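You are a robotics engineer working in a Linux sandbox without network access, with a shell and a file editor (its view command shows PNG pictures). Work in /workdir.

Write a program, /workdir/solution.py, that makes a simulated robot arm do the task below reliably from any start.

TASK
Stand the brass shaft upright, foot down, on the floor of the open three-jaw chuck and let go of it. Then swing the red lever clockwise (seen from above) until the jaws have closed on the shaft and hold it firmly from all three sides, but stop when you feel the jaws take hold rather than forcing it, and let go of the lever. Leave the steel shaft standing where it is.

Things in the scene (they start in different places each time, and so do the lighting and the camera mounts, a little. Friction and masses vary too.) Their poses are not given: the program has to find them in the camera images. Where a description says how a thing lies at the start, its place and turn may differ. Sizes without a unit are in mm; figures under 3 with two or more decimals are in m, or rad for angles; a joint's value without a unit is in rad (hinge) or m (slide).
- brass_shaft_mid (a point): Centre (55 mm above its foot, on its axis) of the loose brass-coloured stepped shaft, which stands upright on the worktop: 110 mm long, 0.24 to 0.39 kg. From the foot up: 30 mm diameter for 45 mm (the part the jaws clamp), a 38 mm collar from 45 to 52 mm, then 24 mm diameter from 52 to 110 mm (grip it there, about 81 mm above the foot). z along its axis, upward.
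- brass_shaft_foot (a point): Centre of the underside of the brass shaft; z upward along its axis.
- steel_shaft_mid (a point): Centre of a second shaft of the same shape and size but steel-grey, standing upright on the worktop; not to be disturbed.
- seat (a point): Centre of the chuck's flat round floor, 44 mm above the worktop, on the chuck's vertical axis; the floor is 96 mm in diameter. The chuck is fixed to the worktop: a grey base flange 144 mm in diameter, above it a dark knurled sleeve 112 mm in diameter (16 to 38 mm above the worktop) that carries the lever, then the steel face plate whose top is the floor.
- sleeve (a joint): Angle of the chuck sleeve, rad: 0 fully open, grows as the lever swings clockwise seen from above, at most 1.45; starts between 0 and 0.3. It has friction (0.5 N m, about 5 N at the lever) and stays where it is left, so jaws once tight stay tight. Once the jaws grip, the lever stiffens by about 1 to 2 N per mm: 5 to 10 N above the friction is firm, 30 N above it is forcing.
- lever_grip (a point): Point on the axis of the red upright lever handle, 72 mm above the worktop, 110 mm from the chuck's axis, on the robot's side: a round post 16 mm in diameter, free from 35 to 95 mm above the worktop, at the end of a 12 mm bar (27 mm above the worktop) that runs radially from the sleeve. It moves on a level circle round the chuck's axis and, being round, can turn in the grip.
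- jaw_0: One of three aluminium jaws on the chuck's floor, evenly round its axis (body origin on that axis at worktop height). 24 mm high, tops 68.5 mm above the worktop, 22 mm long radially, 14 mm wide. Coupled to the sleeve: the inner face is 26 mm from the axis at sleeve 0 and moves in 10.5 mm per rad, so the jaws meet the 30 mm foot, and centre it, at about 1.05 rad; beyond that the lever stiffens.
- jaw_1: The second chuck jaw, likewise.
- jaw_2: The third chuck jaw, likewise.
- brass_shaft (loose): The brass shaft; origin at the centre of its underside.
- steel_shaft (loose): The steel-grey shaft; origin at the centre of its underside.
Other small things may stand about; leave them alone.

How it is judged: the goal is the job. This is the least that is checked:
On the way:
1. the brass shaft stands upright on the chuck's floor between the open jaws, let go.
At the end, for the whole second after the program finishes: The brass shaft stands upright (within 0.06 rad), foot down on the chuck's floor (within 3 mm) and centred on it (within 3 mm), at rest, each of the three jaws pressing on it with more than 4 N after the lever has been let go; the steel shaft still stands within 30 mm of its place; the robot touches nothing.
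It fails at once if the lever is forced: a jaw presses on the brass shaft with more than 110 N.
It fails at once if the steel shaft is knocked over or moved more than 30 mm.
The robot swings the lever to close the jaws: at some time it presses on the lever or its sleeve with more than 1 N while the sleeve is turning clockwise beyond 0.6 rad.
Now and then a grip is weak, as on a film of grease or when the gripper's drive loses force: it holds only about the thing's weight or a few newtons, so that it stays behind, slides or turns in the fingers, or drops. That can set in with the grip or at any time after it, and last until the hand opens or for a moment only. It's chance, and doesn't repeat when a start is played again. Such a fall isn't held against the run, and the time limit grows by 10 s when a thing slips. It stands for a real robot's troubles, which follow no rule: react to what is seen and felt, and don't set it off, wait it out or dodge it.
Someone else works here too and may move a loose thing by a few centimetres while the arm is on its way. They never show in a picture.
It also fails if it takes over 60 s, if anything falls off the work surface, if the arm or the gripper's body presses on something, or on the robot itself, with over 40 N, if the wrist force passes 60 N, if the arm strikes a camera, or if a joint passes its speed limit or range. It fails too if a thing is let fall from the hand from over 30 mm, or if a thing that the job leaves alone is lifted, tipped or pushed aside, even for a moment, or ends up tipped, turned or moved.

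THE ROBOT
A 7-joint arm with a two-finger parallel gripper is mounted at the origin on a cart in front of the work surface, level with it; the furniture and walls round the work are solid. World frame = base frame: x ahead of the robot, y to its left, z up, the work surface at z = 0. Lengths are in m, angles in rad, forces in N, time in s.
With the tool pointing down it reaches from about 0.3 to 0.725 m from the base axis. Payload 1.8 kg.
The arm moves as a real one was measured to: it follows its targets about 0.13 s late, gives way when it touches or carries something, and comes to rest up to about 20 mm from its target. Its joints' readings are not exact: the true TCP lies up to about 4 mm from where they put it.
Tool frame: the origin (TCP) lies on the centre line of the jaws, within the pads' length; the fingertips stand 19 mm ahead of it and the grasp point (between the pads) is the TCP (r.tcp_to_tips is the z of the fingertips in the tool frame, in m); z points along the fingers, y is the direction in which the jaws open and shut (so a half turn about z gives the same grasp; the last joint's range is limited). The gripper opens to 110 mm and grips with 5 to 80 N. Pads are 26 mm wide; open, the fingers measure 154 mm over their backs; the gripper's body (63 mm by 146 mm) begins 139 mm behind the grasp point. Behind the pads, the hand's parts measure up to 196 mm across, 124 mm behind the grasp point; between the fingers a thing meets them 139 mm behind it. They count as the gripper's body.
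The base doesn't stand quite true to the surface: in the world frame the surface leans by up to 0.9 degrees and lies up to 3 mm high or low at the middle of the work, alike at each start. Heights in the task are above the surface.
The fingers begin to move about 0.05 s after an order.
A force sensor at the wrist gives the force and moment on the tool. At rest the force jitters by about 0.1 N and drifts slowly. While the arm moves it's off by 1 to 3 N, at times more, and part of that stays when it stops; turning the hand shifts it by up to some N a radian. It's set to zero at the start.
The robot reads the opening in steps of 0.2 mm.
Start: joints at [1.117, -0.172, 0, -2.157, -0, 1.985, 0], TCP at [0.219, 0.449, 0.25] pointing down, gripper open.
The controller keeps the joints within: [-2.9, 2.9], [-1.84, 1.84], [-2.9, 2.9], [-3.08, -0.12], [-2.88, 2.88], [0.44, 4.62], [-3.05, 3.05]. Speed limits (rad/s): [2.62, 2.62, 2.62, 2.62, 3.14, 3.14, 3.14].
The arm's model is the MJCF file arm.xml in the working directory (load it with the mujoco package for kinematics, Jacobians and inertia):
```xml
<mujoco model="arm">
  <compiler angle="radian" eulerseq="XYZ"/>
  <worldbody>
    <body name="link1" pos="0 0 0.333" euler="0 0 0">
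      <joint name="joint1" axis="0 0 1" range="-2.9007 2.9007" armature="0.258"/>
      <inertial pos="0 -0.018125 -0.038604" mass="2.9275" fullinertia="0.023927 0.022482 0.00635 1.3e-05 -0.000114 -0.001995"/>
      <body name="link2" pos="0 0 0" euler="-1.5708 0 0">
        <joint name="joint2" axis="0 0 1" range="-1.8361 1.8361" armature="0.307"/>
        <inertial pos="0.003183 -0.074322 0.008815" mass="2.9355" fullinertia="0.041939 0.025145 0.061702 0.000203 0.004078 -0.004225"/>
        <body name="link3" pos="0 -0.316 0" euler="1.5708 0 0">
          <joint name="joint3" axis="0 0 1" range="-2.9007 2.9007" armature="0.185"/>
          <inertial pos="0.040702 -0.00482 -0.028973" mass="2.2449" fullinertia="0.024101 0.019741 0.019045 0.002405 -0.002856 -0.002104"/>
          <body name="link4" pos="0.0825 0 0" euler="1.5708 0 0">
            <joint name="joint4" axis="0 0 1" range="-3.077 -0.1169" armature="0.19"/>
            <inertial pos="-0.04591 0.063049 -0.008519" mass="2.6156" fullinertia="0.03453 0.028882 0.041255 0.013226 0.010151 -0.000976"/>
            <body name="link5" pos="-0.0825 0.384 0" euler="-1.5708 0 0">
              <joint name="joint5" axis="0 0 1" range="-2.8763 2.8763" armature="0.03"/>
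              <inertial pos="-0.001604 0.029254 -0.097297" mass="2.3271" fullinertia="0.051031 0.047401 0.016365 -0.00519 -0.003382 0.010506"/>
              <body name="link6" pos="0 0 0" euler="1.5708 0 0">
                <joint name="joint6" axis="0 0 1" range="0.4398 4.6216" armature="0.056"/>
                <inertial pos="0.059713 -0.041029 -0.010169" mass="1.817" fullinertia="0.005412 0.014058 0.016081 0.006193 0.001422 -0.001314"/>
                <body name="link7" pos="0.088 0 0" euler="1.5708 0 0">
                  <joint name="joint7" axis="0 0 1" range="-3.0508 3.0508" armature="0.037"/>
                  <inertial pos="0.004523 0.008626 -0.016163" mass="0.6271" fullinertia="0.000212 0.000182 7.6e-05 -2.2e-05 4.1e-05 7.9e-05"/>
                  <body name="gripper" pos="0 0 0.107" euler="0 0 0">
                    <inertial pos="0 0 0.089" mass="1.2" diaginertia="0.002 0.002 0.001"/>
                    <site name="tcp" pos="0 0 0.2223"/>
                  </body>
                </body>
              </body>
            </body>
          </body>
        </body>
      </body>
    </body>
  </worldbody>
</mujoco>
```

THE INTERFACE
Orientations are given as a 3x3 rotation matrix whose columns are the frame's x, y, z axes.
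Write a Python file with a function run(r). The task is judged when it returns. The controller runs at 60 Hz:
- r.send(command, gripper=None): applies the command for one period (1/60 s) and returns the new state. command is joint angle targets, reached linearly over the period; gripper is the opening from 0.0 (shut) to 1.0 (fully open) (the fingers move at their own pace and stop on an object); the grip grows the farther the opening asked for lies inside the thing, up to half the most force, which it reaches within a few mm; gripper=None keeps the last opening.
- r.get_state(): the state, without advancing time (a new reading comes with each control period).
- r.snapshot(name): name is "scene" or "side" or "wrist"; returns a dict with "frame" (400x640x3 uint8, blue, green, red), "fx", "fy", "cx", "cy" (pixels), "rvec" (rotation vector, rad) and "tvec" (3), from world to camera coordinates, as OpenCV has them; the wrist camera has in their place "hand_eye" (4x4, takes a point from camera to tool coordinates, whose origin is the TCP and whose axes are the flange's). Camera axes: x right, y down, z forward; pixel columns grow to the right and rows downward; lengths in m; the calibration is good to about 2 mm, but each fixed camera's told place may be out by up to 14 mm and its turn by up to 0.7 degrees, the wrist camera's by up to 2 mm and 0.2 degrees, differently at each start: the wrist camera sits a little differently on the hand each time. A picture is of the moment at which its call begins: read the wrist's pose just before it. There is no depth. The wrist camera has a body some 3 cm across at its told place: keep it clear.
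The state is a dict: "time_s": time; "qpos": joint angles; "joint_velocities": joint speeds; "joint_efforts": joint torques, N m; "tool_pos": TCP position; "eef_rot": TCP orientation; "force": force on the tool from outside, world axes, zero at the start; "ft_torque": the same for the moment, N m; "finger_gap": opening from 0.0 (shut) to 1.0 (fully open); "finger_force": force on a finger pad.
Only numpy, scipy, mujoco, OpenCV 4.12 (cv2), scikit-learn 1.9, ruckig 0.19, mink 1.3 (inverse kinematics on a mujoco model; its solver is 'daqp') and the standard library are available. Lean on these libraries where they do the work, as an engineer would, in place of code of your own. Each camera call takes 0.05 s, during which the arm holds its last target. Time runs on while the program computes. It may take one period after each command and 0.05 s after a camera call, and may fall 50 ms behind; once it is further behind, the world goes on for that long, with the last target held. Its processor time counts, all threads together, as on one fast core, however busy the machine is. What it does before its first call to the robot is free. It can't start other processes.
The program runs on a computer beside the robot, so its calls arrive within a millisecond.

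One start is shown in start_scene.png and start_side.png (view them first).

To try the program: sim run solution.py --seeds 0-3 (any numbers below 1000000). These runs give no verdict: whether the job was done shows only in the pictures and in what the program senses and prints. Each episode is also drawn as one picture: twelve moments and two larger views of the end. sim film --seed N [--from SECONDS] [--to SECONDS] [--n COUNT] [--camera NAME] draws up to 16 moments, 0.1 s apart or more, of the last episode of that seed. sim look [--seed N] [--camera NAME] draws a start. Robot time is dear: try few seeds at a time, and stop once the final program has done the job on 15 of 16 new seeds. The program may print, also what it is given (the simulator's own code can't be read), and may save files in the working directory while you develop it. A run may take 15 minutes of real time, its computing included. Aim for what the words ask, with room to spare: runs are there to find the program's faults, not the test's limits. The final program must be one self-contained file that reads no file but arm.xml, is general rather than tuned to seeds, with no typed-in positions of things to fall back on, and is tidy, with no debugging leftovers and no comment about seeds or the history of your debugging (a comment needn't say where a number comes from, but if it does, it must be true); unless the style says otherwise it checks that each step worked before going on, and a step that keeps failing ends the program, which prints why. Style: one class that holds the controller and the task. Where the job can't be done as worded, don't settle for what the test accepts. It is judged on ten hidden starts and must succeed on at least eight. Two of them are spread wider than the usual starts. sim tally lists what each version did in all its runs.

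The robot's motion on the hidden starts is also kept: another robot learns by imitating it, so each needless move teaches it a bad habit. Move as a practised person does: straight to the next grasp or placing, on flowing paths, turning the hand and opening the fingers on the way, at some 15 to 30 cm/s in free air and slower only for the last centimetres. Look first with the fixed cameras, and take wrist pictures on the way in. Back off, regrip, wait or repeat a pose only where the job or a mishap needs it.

View /workdir/start_scene.png

View /workdir/start_side.png

```bash
cd /workdir; ls -la; sim --help; sim run --help; sim look --help; sim film --help; nproc; python -V
```

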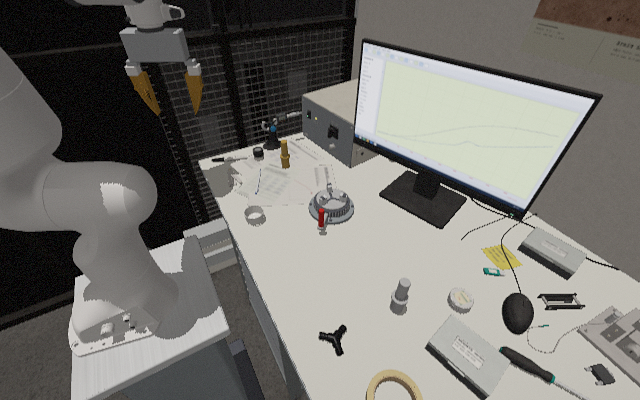

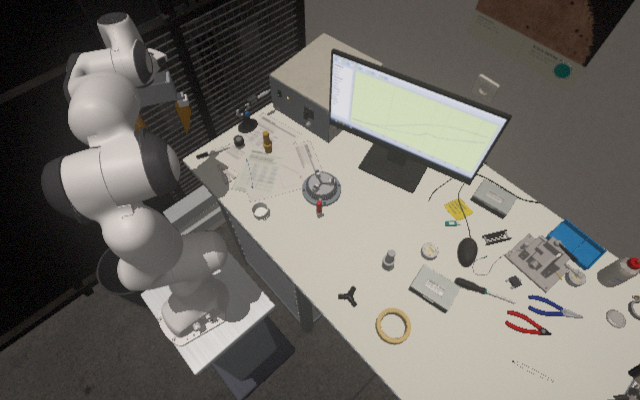

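```text
total 880
drwxr-xr-x  3 agent agent   4096 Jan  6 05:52 .
drwxr-xr-x 23 root  root    4096 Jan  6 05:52 ..
-rw-r--r--  1 agent agent   2514 Jan  1  1970 arm.xml
drwxr-xr-x  2 agent agent   4096 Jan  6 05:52 pics
-rw-r--r--  1 agent agent 447904 Jan  1  1970 start_scene.png
-rw-r--r--  1 agent agent 430269 Jan  1  1970 start_side.png
usage: sim [-h] {run,look,film,tally} ...

positional arguments:
  {run,look,film,tally}

options:
  -h, --help            show this help message and exit
usage: sim run [-h] [--seeds SEEDS] [--film] program

positional arguments:
  program

options:
  -h, --help     show this help message and exit
  --seeds SEEDS
  --film
usage: sim look [-h] [--seed SEED] [--camera CAMERA]

options:
  -h, --help       show this help message and exit
  --seed SEED
  --camera CAMERA
usage: sim film [-h] [--seed SEED] [--from START] [--to STOP] [--n N]
                [--camera CAMERA]

options:
  -h, --help       show this help message and exit
  --seed SEED
  --from START
  --to STOP
  --n N
  --camera CAMERA
4
Python 3.13.15
```

```bash
cd /workdir; for s in 0 1 2 3 4 5; do sim look --seed $s; done; sim look --seed 0 --camera wrist; ls pics; sim tally
```

```text
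picture: /workdir/pics/look_1.png
picture: /workdir/pics/look_2.png
picture: /workdir/pics/look_3.png
picture: /workdir/pics/look_4.png
picture: /workdir/pics/look_5.png
picture: /workdir/pics/look_6.png
picture: /workdir/pics/look_7.png
look_1.png
look_2.png
look_3.png
look_4.png
look_5.png
look_6.png
look_7.png
no runs yet
```

```bash
cd /workdir; python -c "
import cv2,numpy as np
im=[cv2.imread(f'pics/look_{i}.png') for i in range(1,8)]
print([i.shape for i in im])
cv2.imwrite('pics/m.png',np.vstack([np.hstack(im[i:i+2]) for i in (0,2,4)]))"
```

View /workdir/pics/m.png

View /workdir/pics/look_7.png

```text
[(400, 640, 3), (400, 640, 3), (400, 640, 3), (400, 640, 3), (400, 640, 3), (400, 640, 3), (400, 640, 3)]
```

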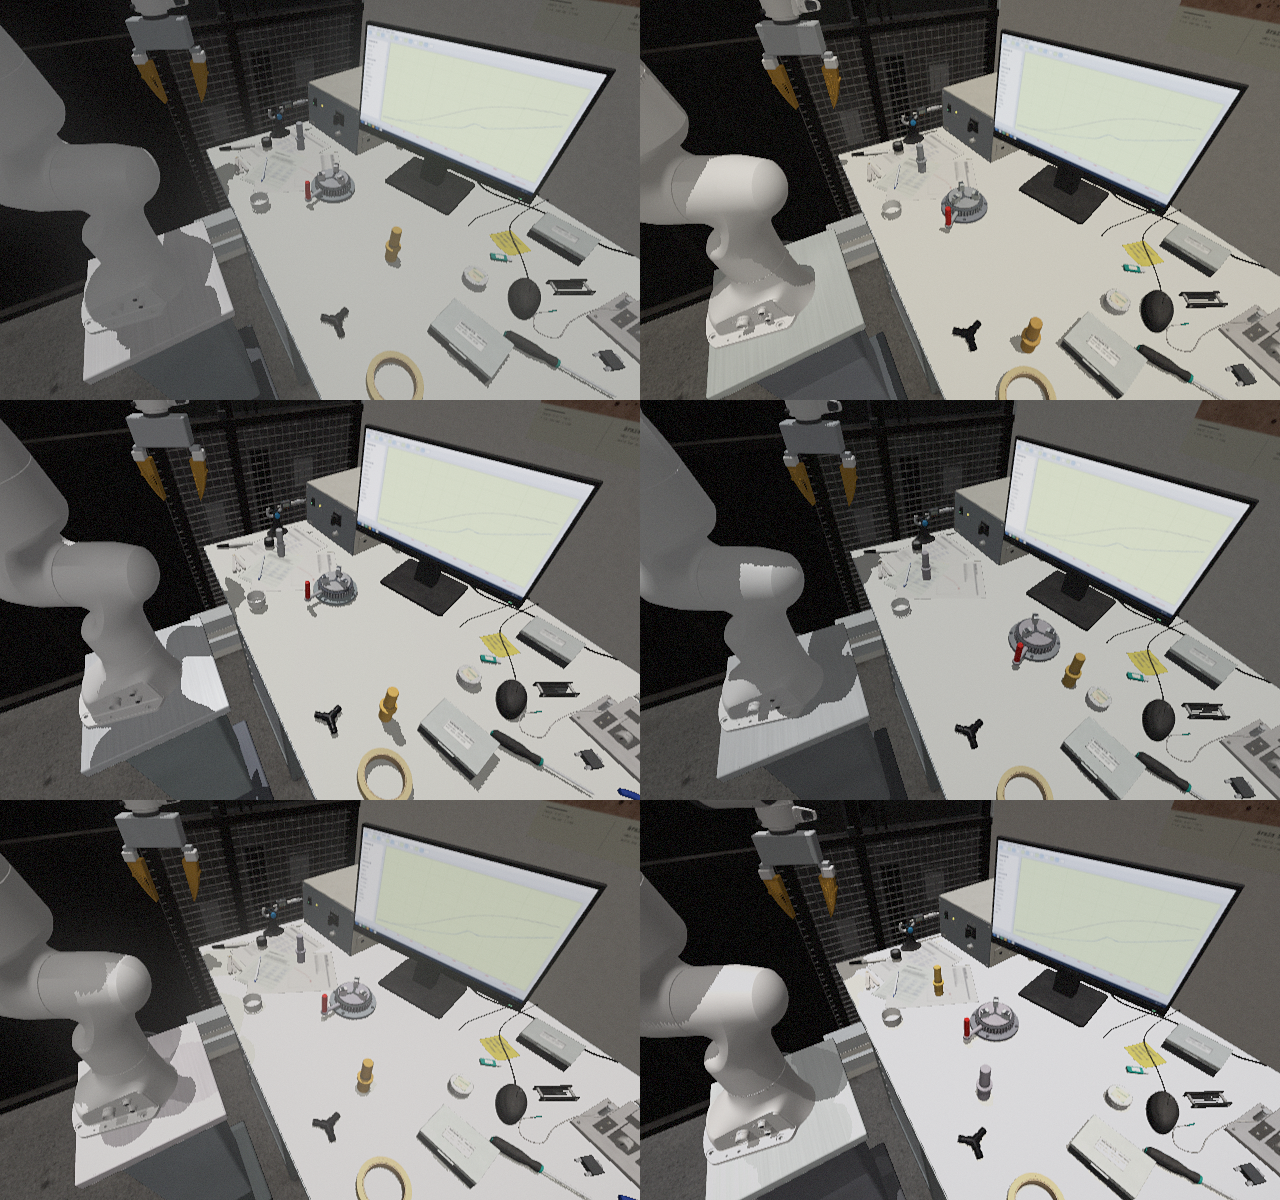

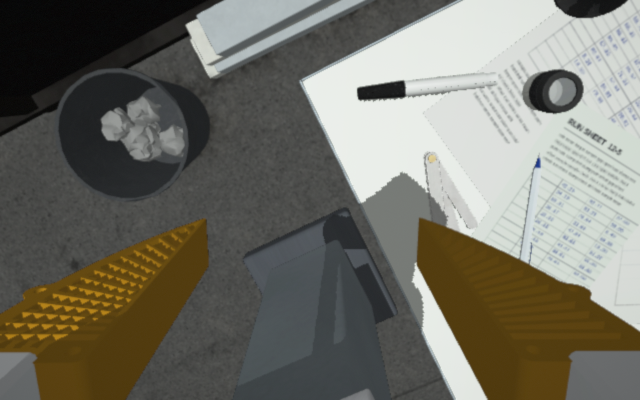

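```bash
cd /workdir; mkdir -p dev data; cat > dev/cap.py <<'E'
import pickle, numpy as np, glob
def run(r):
    np.set_printoptions(precision=4,suppress=True)
    d={n:r.snapshot(n) for n in ('scene','side','wrist')}
    d['state']=r.get_state()
    k=len(glob.glob('/workdir/data/cap*'))
    pickle.dump(d,open(f'/workdir/data/cap{k}.pkl','wb'))
    for n in ('scene','side','wrist'): print(n,{k:v for k,v in d[n].items() if k!='frame'})
    print(d['state'], r.tcp_to_tips)
E
sim run dev/cap.py --seeds 0; ls data pics
```

```text
seed 0: ran (1.45 s)
  peaks (forces smoothed over 0.04 s; joint_speed as a share of its limit): {'wrist_N': 0.03, 'joint_speed': 0.0}
  printed:
    scene {'fx': 300.64076882176573, 'fy': 300.64076882176573, 'cx': 319.55642956540805, 'cy': 196.05829033578152, 'rvec': array([ 2.2505, -0.5887,  0.2239]), 'tvec': array([-0.3999,  0.2205,  0.7452])}
    side {'fx': 387.33619449835686, 'fy': 387.33619449835686, 'cx': 311.6348879186635, 'cy': 195.9583005355536, 'rvec': array([ 2.4386, -0.9662,  0.2483]), 'tvec': array([-0.3293,  0.318 ,  1.2052])}
    wrist {'fx': 443.5653983013269, 'fy': 443.5653983013269, 'cx': 322.24251826927804, 'cy': 192.8007952459375, 'hand_eye': array([[ 0.0002, -0.9712, -0.2382,  0.0785],
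           [ 1.    , -0.    ,  0.0006,  0.0052],
           [-0.0006, -0.2382,  0.9712, -0.2016],
           [ 0.    ,  0.    ,  0.    ,  1.    ]])}
    {'time_s': 0.15, 'qpos': array([ 1.117 , -0.1719, -0.0001, -2.1578, -0.    ,  1.9852,  0.    ]), 'joint_velocities': array([-0.003 ,  0.0011,  0.0014, -0.0004,  0.004 ,  0.0045, -0.0016]), 'joint_efforts': array([  0.1387, -26.9083,  -0.0147,  25.3512,   0.73  ,   2.6975,
            -0.1085]), 'tool_pos': array([0.2191, 0.4491, 0.2497]), 'eef_rot': array([[ 0.4384,  0.8988, -0.0003],
           [ 0.8988, -0.4384, -0.0007],
           [-0.0007, -0.    , -1.    ]]), 'force': array([ 0.0085,  0.0452, -0.0093]), 'ft_torque': array([ 0.0028, -0.0068, -0.0016]), 'finger_force': 0.0, 'finger_gap': 0.9993846153846154} 0.019
1 run
data:
cap0.pkl

pics:
look_1.png
look_2.png
look_3.png
look_4.png
look_5.png
look_6.png
look_7.png
m.png
```

```bash
cd /workdir; cat > dev/top.py <<'E'
import pickle,cv2,numpy as np
d=pickle.load(open('data/cap0.pkl','rb'))
outs=[]
for n in ('scene','side'):
    c=d[n]; R=cv2.Rodrigues(c['rvec'])[0]; t=c['tvec']; print(n,-R.T@t)
    xs=np.arange(1.0,0.1,-.001); ys=np.arange(0.7,-0.7,-.001)
    Y,X=np.meshgrid(ys,xs); P=np.stack([X,Y,0*X],-1)@R.T+t
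    u=(P[...,0]/P[...,2]*c['fx']+c['cx']).astype('f4'); v=(P[...,1]/P[...,2]*c['fy']+c['cy']).astype('f4')
    o=cv2.remap(c['frame'],u,v,cv2.INTER_CUBIC)
    for i in range(0,900,100): cv2.line(o,(0,i),(1400,i),(255,128,0),1); cv2.putText(o,f'{xs[i]:.1f}',(0,i+14),0,.5,(0,0,255))
    for i in range(0,1400,100): cv2.line(o,(i,0),(i,900),(255,128,0),1); cv2.putText(o,f'{ys[i]:.1f}',(i,890),0,.5,(0,0,255))
    outs.append(o)
cv2.imwrite('pics/top.png',np.vstack(outs))
def ray(n,u,v):
    c=d[n]; R=cv2.Rodrigues(c['rvec'])[0]; w=R.T@np.array([(u-c['cx'])/c['fx'],(v-c['cy'])/c['fy'],1]); return -R.T@c['tvec'],w/np.linalg.norm(w)
cv2.imwrite('pics/two.png',cv2.resize(np.vstack([d['scene']['frame'],d['side']['frame']]),None,fx=2,fy=2,interpolation=cv2.INTER_CUBIC))
E
python dev/top.py
```

View /workdir/pics/top.png

View /workdir/pics/two.png

```text
scene [ 0.17436272 -0.54928208  0.6570119 ]
side [ 0.01703319 -0.49002297  1.1923292 ]
```

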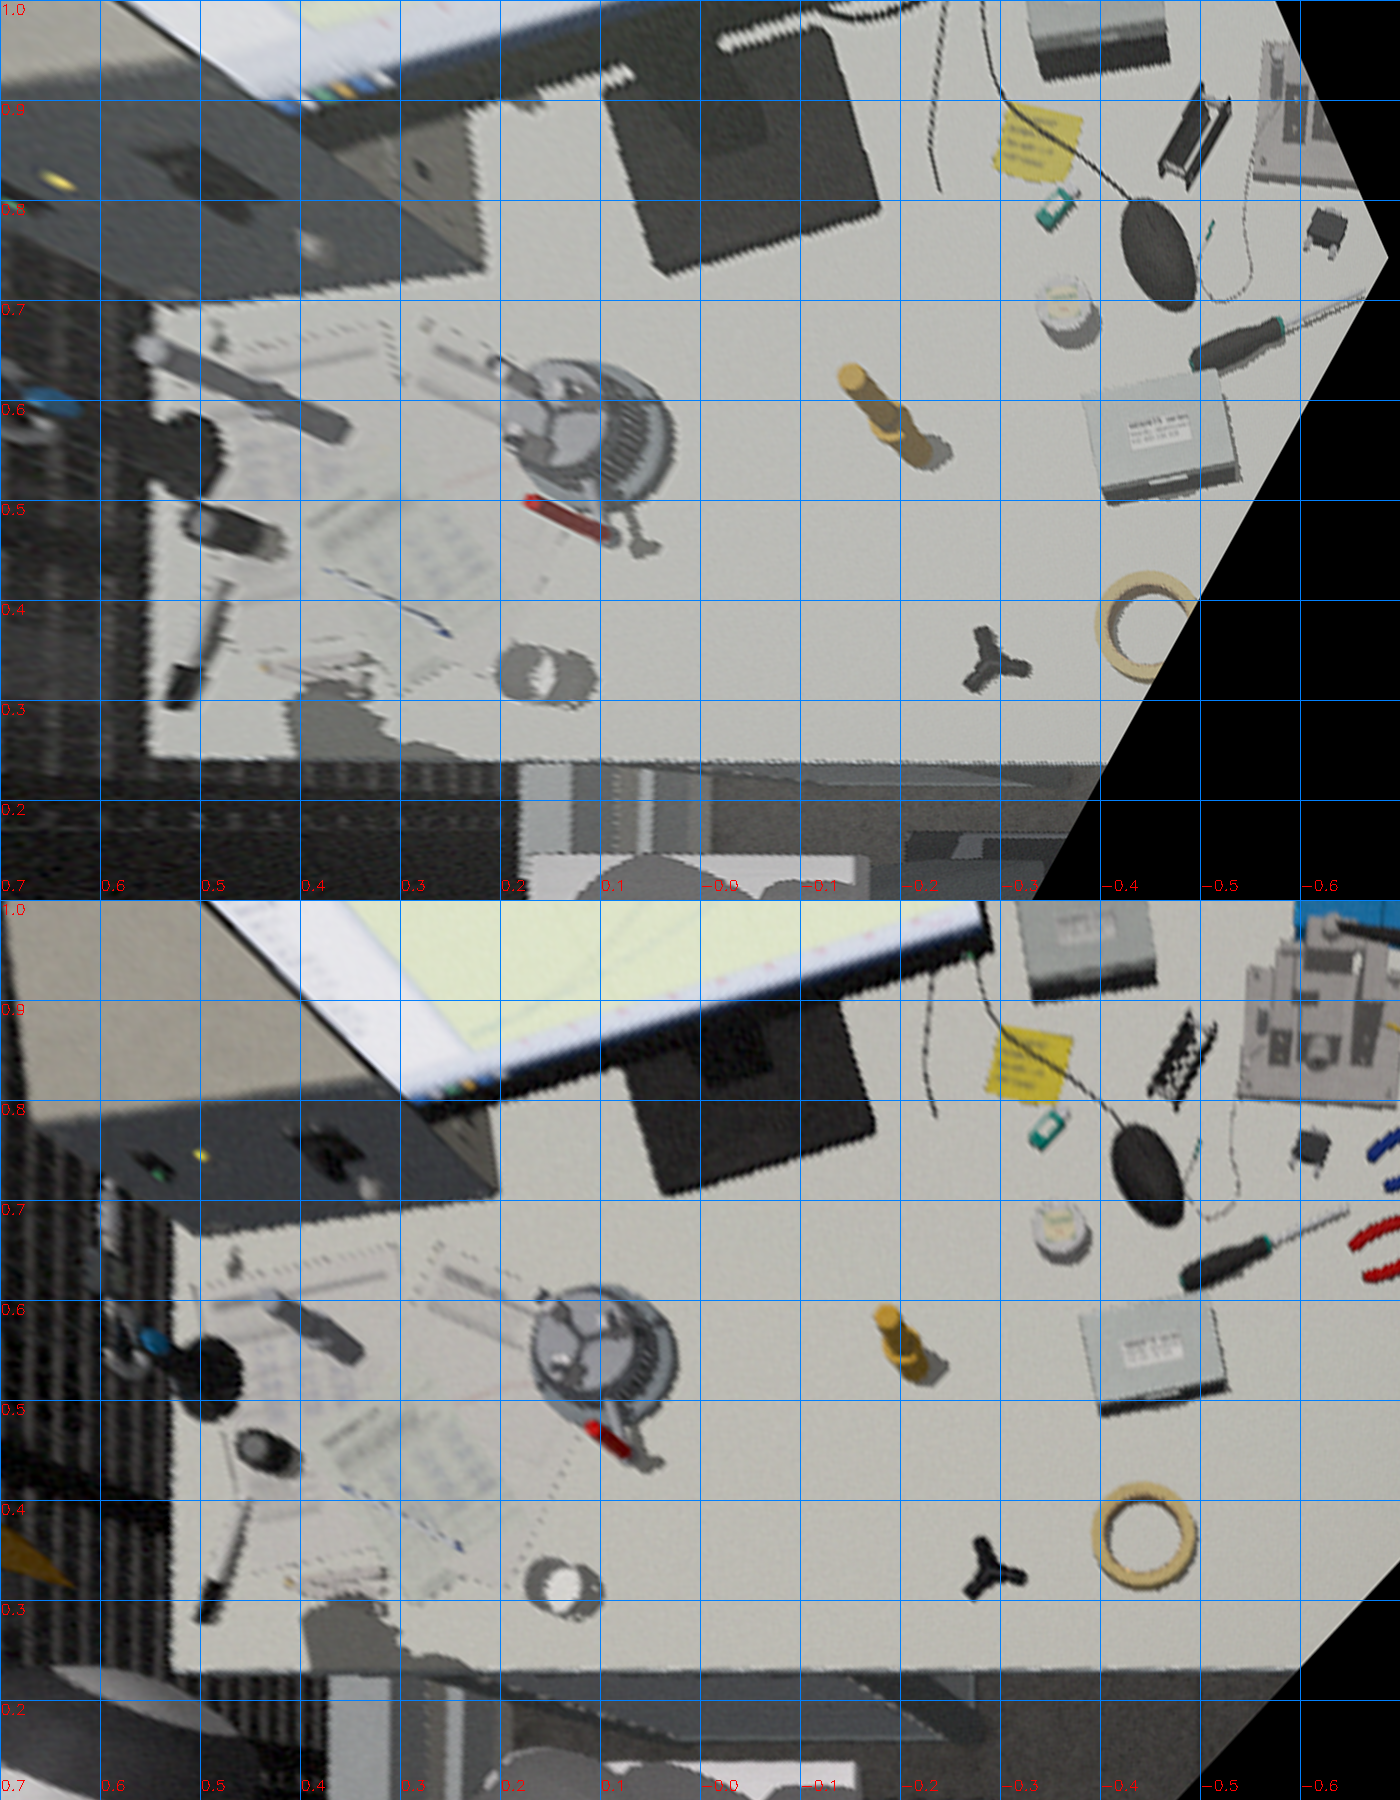

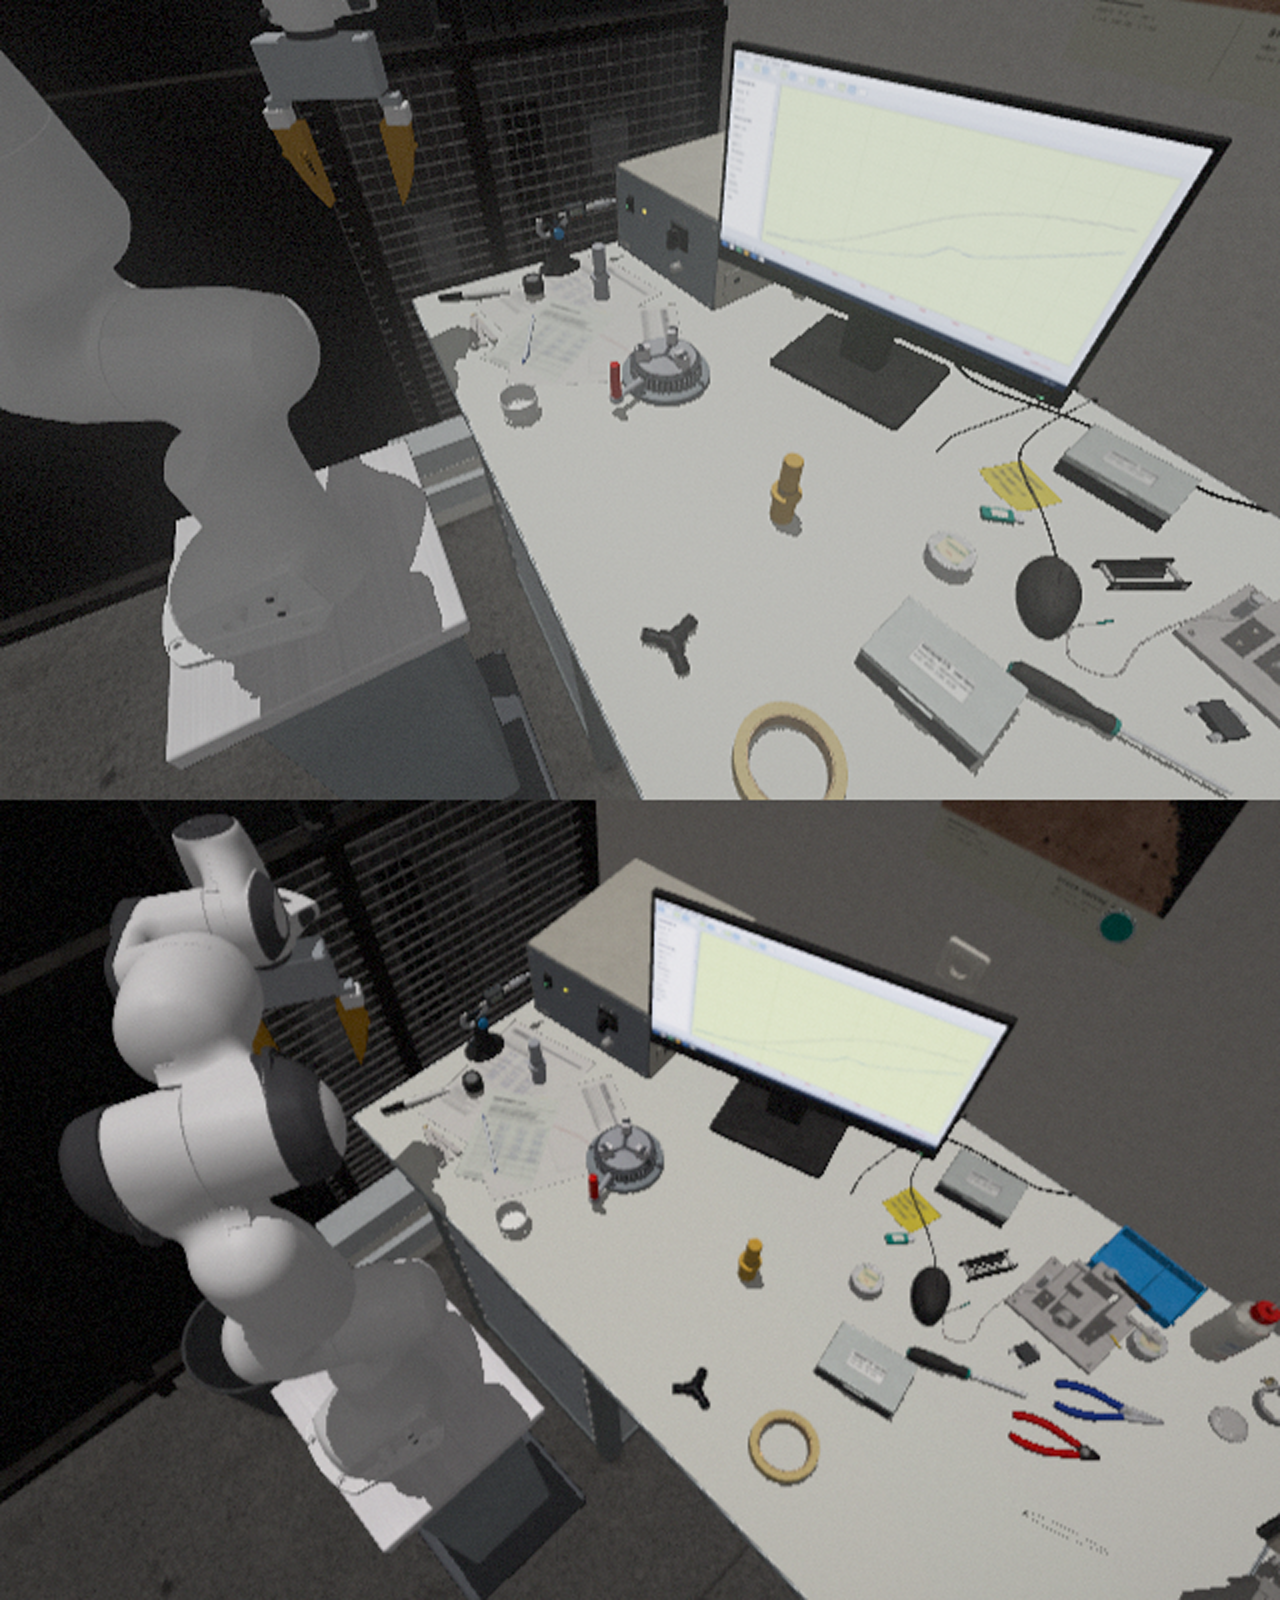

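```bash
cd /workdir; sim run dev/cap.py --seeds 1-9 | grep -c ran; cat > dev/fly.py <<'E'
import pickle, numpy as np, mujoco, mink, time
from scipy.spatial.transform import Rotation as Rot
m=mujoco.MjModel.from_xml_path('arm.xml'); cfg=mink.Configuration(m)
task=mink.FrameTask('tcp','site',1.0,0.5); post=mink.PostureTask(m,cost=[0,0,.02,0,0,0,0]); post.set_target(np.zeros(7))
def ik(p):
    R=Rot.from_euler('z',p[3]).as_matrix()@np.diag([1,-1,-1.])
    task.set_target(mink.SE3.from_rotation_and_translation(mink.SO3.from_matrix(R),p[:3]))
    for _ in range(2): cfg.integrate_inplace(mink.solve_ik(cfg,[task,post],1/60,'daqp',1e-6),1/60)
    return cfg.q.copy()
def run(r):
    s=r.get_state(); cfg.update(s['qpos']); p=np.r_[s['tool_pos'],1.117]; log=[];pics=[]
    def snap():
        s=r.get_state(); c=r.snapshot('wrist'); c['state']=s; pics.append(c)
    for g,T,gr in [([.45,.25,.25,.4],1.8,1),([.53,.09,.23,0],1.2,.6),([.54,-.12,.23,-.2],1.4,.22),([.54,-.21,.17,-.3],1.,.6),([.45,.05,.17,.3],1.8,.45)]:
        g=np.array(g); n=int(T*60)
        for i in range(n+45):
            u=min(1,(i+1)/n); x=p+(g-p)*u**3*(10-15*u+6*u*u); t=time.process_time(); q=ik(x); dt=time.process_time()-t; s=r.send(q,gr); log.append((x,q,s,dt))
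            if i==n//2: snap()
        p=g; snap(); print(np.round((s['tool_pos']-g[:3])*1e3,1),np.round(s['qpos']-q,4),s['force'].round(1),dt)
    pickle.dump((log,pics),open('/workdir/data/fly.pkl','wb'))
E
sim run dev/fly.py --seeds 0; python -c "
import pickle,cv2,numpy as np
log,pics=pickle.load(open('data/fly.pkl','rb'))
im=[p['frame'] for p in pics]
cv2.imwrite('pics/m.png',np.vstack([np.hstack(im[i:i+2]) for i in range(0,10,2)]))
import matplotlib"
```

View /workdir/pics/m.png

```text
9
seed 0: ran (12.75 s)
  peaks (forces smoothed over 0.04 s; joint_speed as a share of its limit): {'wrist_N': 1.47, 'joint_speed': 0.25}
  printed:
    [-4.3 -5.  -3.6] [ 0.0056 -0.0114 -0.0104 -0.0207  0.      0.004  -0.0213] [ 1.9 -0.9 -0.3] 0.0012889759999999972
    [-5.7 -4.1 -3.6] [ 0.0026 -0.0086 -0.0085 -0.0176  0.      0.0009 -0.022 ] [ 2.7 -2.2 -0.2] 0.000832369000000055
    [-4.5  0.2 -3.8] [ 0.006  -0.0091 -0.0074 -0.0207  0.      0.01    0.0083] [ 2.8 -3.1  0.1] 0.0
    [-4.9  1.4 -3.7] [ 0.0065 -0.0038 -0.0072 -0.0133  0.      0.0016  0.0098] [ 2.7 -3.5 -0. ] 0.0015985249999999063
    [ 2.8  0.3 -5.2] [-0.0067  0.0346  0.0075  0.0264  0.     -0.0134  0.0131] [ 2.3 -1.6  0.1] 0.0
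seed 0 drawn, picture: /workdir/pics/film_11_0.png
1 run
Traceback (most recent call last):
  File "<string>", line 6, in <module>
    import matplotlib
ModuleNotFoundError: No module named 'matplotlib'
```

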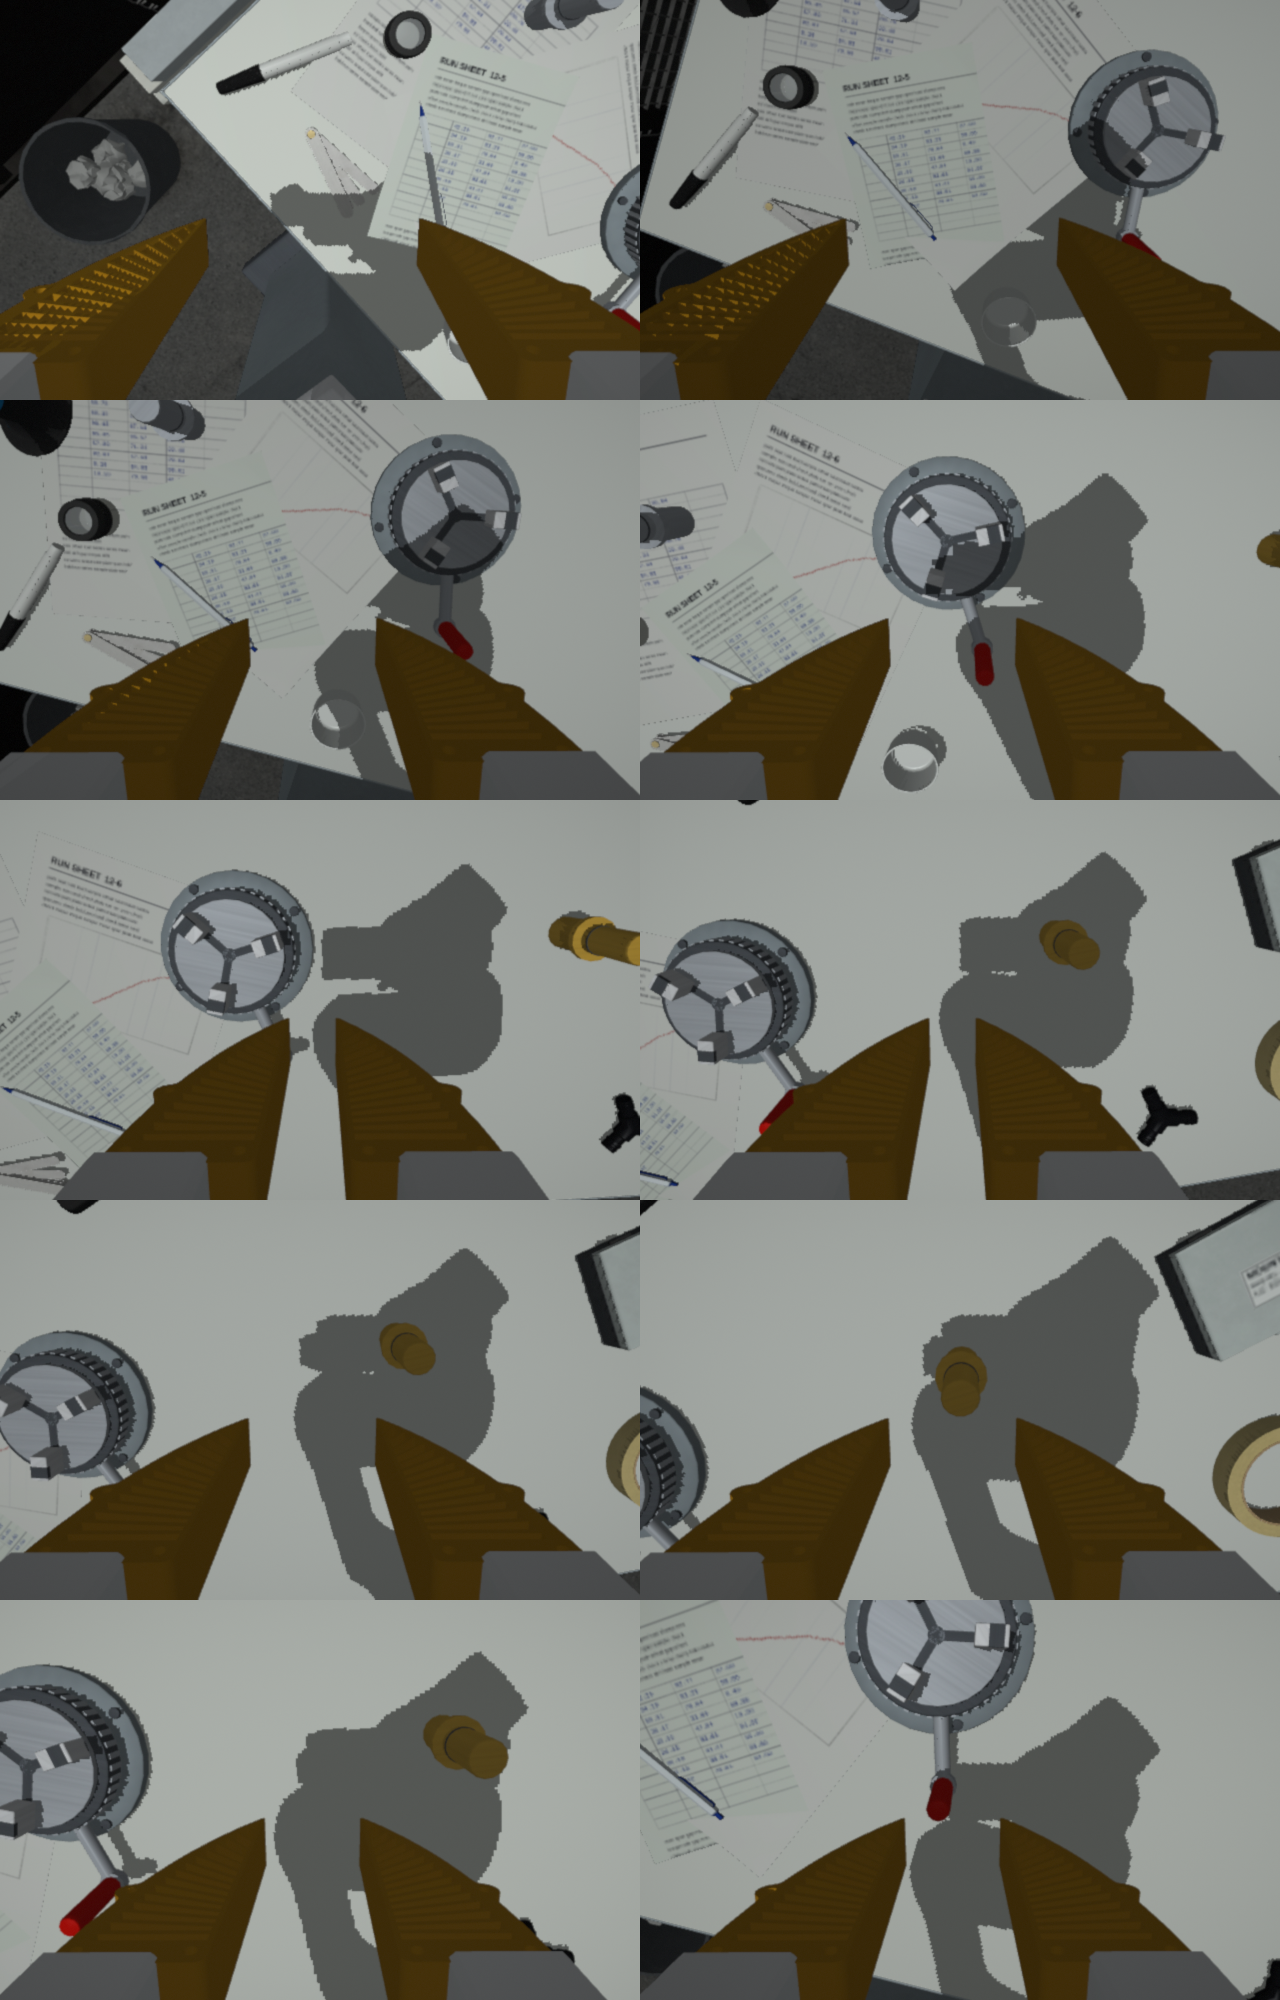

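```bash
cd /workdir; cat > dev/plot.py <<'E'
import cv2,numpy as np
C=[(0,0,255),(0,160,0),(255,0,0),(0,160,200),(200,0,200),(160,160,0),(0,0,0)]
def plot(t,panels,fn,W=1500,H=210):
    out=[]
    for name,y in panels:
        y=np.asarray(y,float).reshape(len(t),-1); im=np.full((H,W,3),255,'u1'); lo,hi=np.nanmin(y),np.nanmax(y); hi+=1e-9
        X=lambda a:(60+(a-t[0])/(t[-1]-t[0])*(W-70)); Y=lambda a:H-15-(a-lo)/(hi-lo)*(H-30)
        for v in np.linspace(lo,hi,5): cv2.line(im,(60,int(Y(v))),(W,int(Y(v))),(225,)*3); cv2.putText(im,f'{v:.3g}',(0,int(Y(v))+4),0,.4,(0,0,0))
        for v in np.arange(np.ceil(t[0]),t[-1]): cv2.line(im,(int(X(v)),0),(int(X(v)),H),(225,)*3); cv2.putText(im,f'{v:.0f}',(int(X(v)),H-2),0,.4,(0,0,0))
        if lo<0<hi: cv2.line(im,(60,int(Y(0))),(W,int(Y(0))),(150,)*3)
        for k in range(y.shape[1]): cv2.polylines(im,[np.c_[X(t),Y(y[:,k])].astype('i4')],False,C[k],1,cv2.LINE_AA)
        cv2.putText(im,name,(70,14),0,.5,(0,0,0)); out.append(im)
    cv2.imwrite(fn,np.vstack(out))
E
cat > dev/an.py <<'E'
import pickle,cv2,numpy as np,mujoco
from plot import plot
np.set_printoptions(precision=4,suppress=True,linewidth=150)
log,pics=pickle.load(open('data/fly.pkl','rb'))
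t=np.array([l[2]['time_s'] for l in log]); g=lambda k:np.array([l[2][k] for l in log]); qc=np.array([l[1] for l in log]); x=np.array([l[0] for l in log])
q=g('qpos');v=g('joint_velocities')
for j in range(7):
    k=abs(v[:,j])>.03
    if k.sum()>10:
        A=np.c_[v[k,j],np.sign(v[k,j]),np.ones(k.sum())]; c=np.linalg.lstsq(A,(qc-q)[k,j])[0]; print(j,c,np.std(A@c-(qc-q)[k,j]))
dl=lambda a:np.array([np.interp(t-.13,t,c) for c in a.T]).T
plot(t,[('qerr delayed',dl(qc)-q),('v',v),('xerr',(dl(x)[:,:3]-g('tool_pos'))*1e3),('F',g('force')),('M',g('ft_torque')),('gap',g('finger_gap'))],'pics/p.png')
def st(i,x0,y0,x1,y1):
    h=cv2.cvtColor(pics[i]['frame'],cv2.COLOR_BGR2HSV)[y0:y1,x0:x1].reshape(-1,3); print(np.percentile(h,[2,50,98],axis=0).T.ravel())
st(7,305,160,335,205);st(4,590,125,630,150);st(7,150,280,220,340);st(0,80,280,170,330);st(7,585,255,592,300);st(9,293,185,305,210)
E
python dev/an.py; python - <<'E'
import pickle,cv2,numpy as np
o=[]
for k in range(10):
    d=pickle.load(open(f'/workdir/data/cap{k}.pkl','rb')); row=[]
    for n in('scene','side'):
        f=d[n]['frame'];h=cv2.cvtColor(f,cv2.COLOR_BGR2HSV); m=cv2.inRange(h,(13,95,35),(25,255,255)); rr=cv2.inRange(h,(0,110,35),(7,255,255))|cv2.inRange(h,(172,110,35),(180,255,255))
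        f=f.copy(); f[m>0]=(0,255,0); f[rr>0]=(255,0,255); row.append(f[100:400,170:520])
    o.append(np.hstack(row))
cv2.imwrite('/workdir/pics/m.png',np.vstack([np.hstack(o[i:i+2]) for i in range(0,10,2)]))
E
```

View /workdir/pics/p.png

View /workdir/pics/m.png

```text
0 [ 0.1225  0.0095 -0.0012] 0.010671300593209304
1 [ 0.1709  0.0249 -0.0151] 0.010548880790126601
3 [ 0.2078  0.0218 -0.0035] 0.010091685525593974
5 [0.0358 0.0089 0.0089] 0.010661806727902795
6 [0.111  0.0201 0.0063] 0.005990036266384459
[ 21.    22.    22.   119.96 174.   180.    51.    77.    81.  ]
[ 21.    22.    66.     8.   174.   181.    60.98  79.   159.  ]
[ 19.  20.  21. 209. 220. 231.  56.  60.  66.]
[ 19.    20.    21.   207.   216.   224.02  65.    68.   138.  ]
[ 23.    24.    25.    90.    93.    96.72  65.    77.   149.  ]
[  0.   1.   2. 222. 233. 244.  66.  68.  78.]
```

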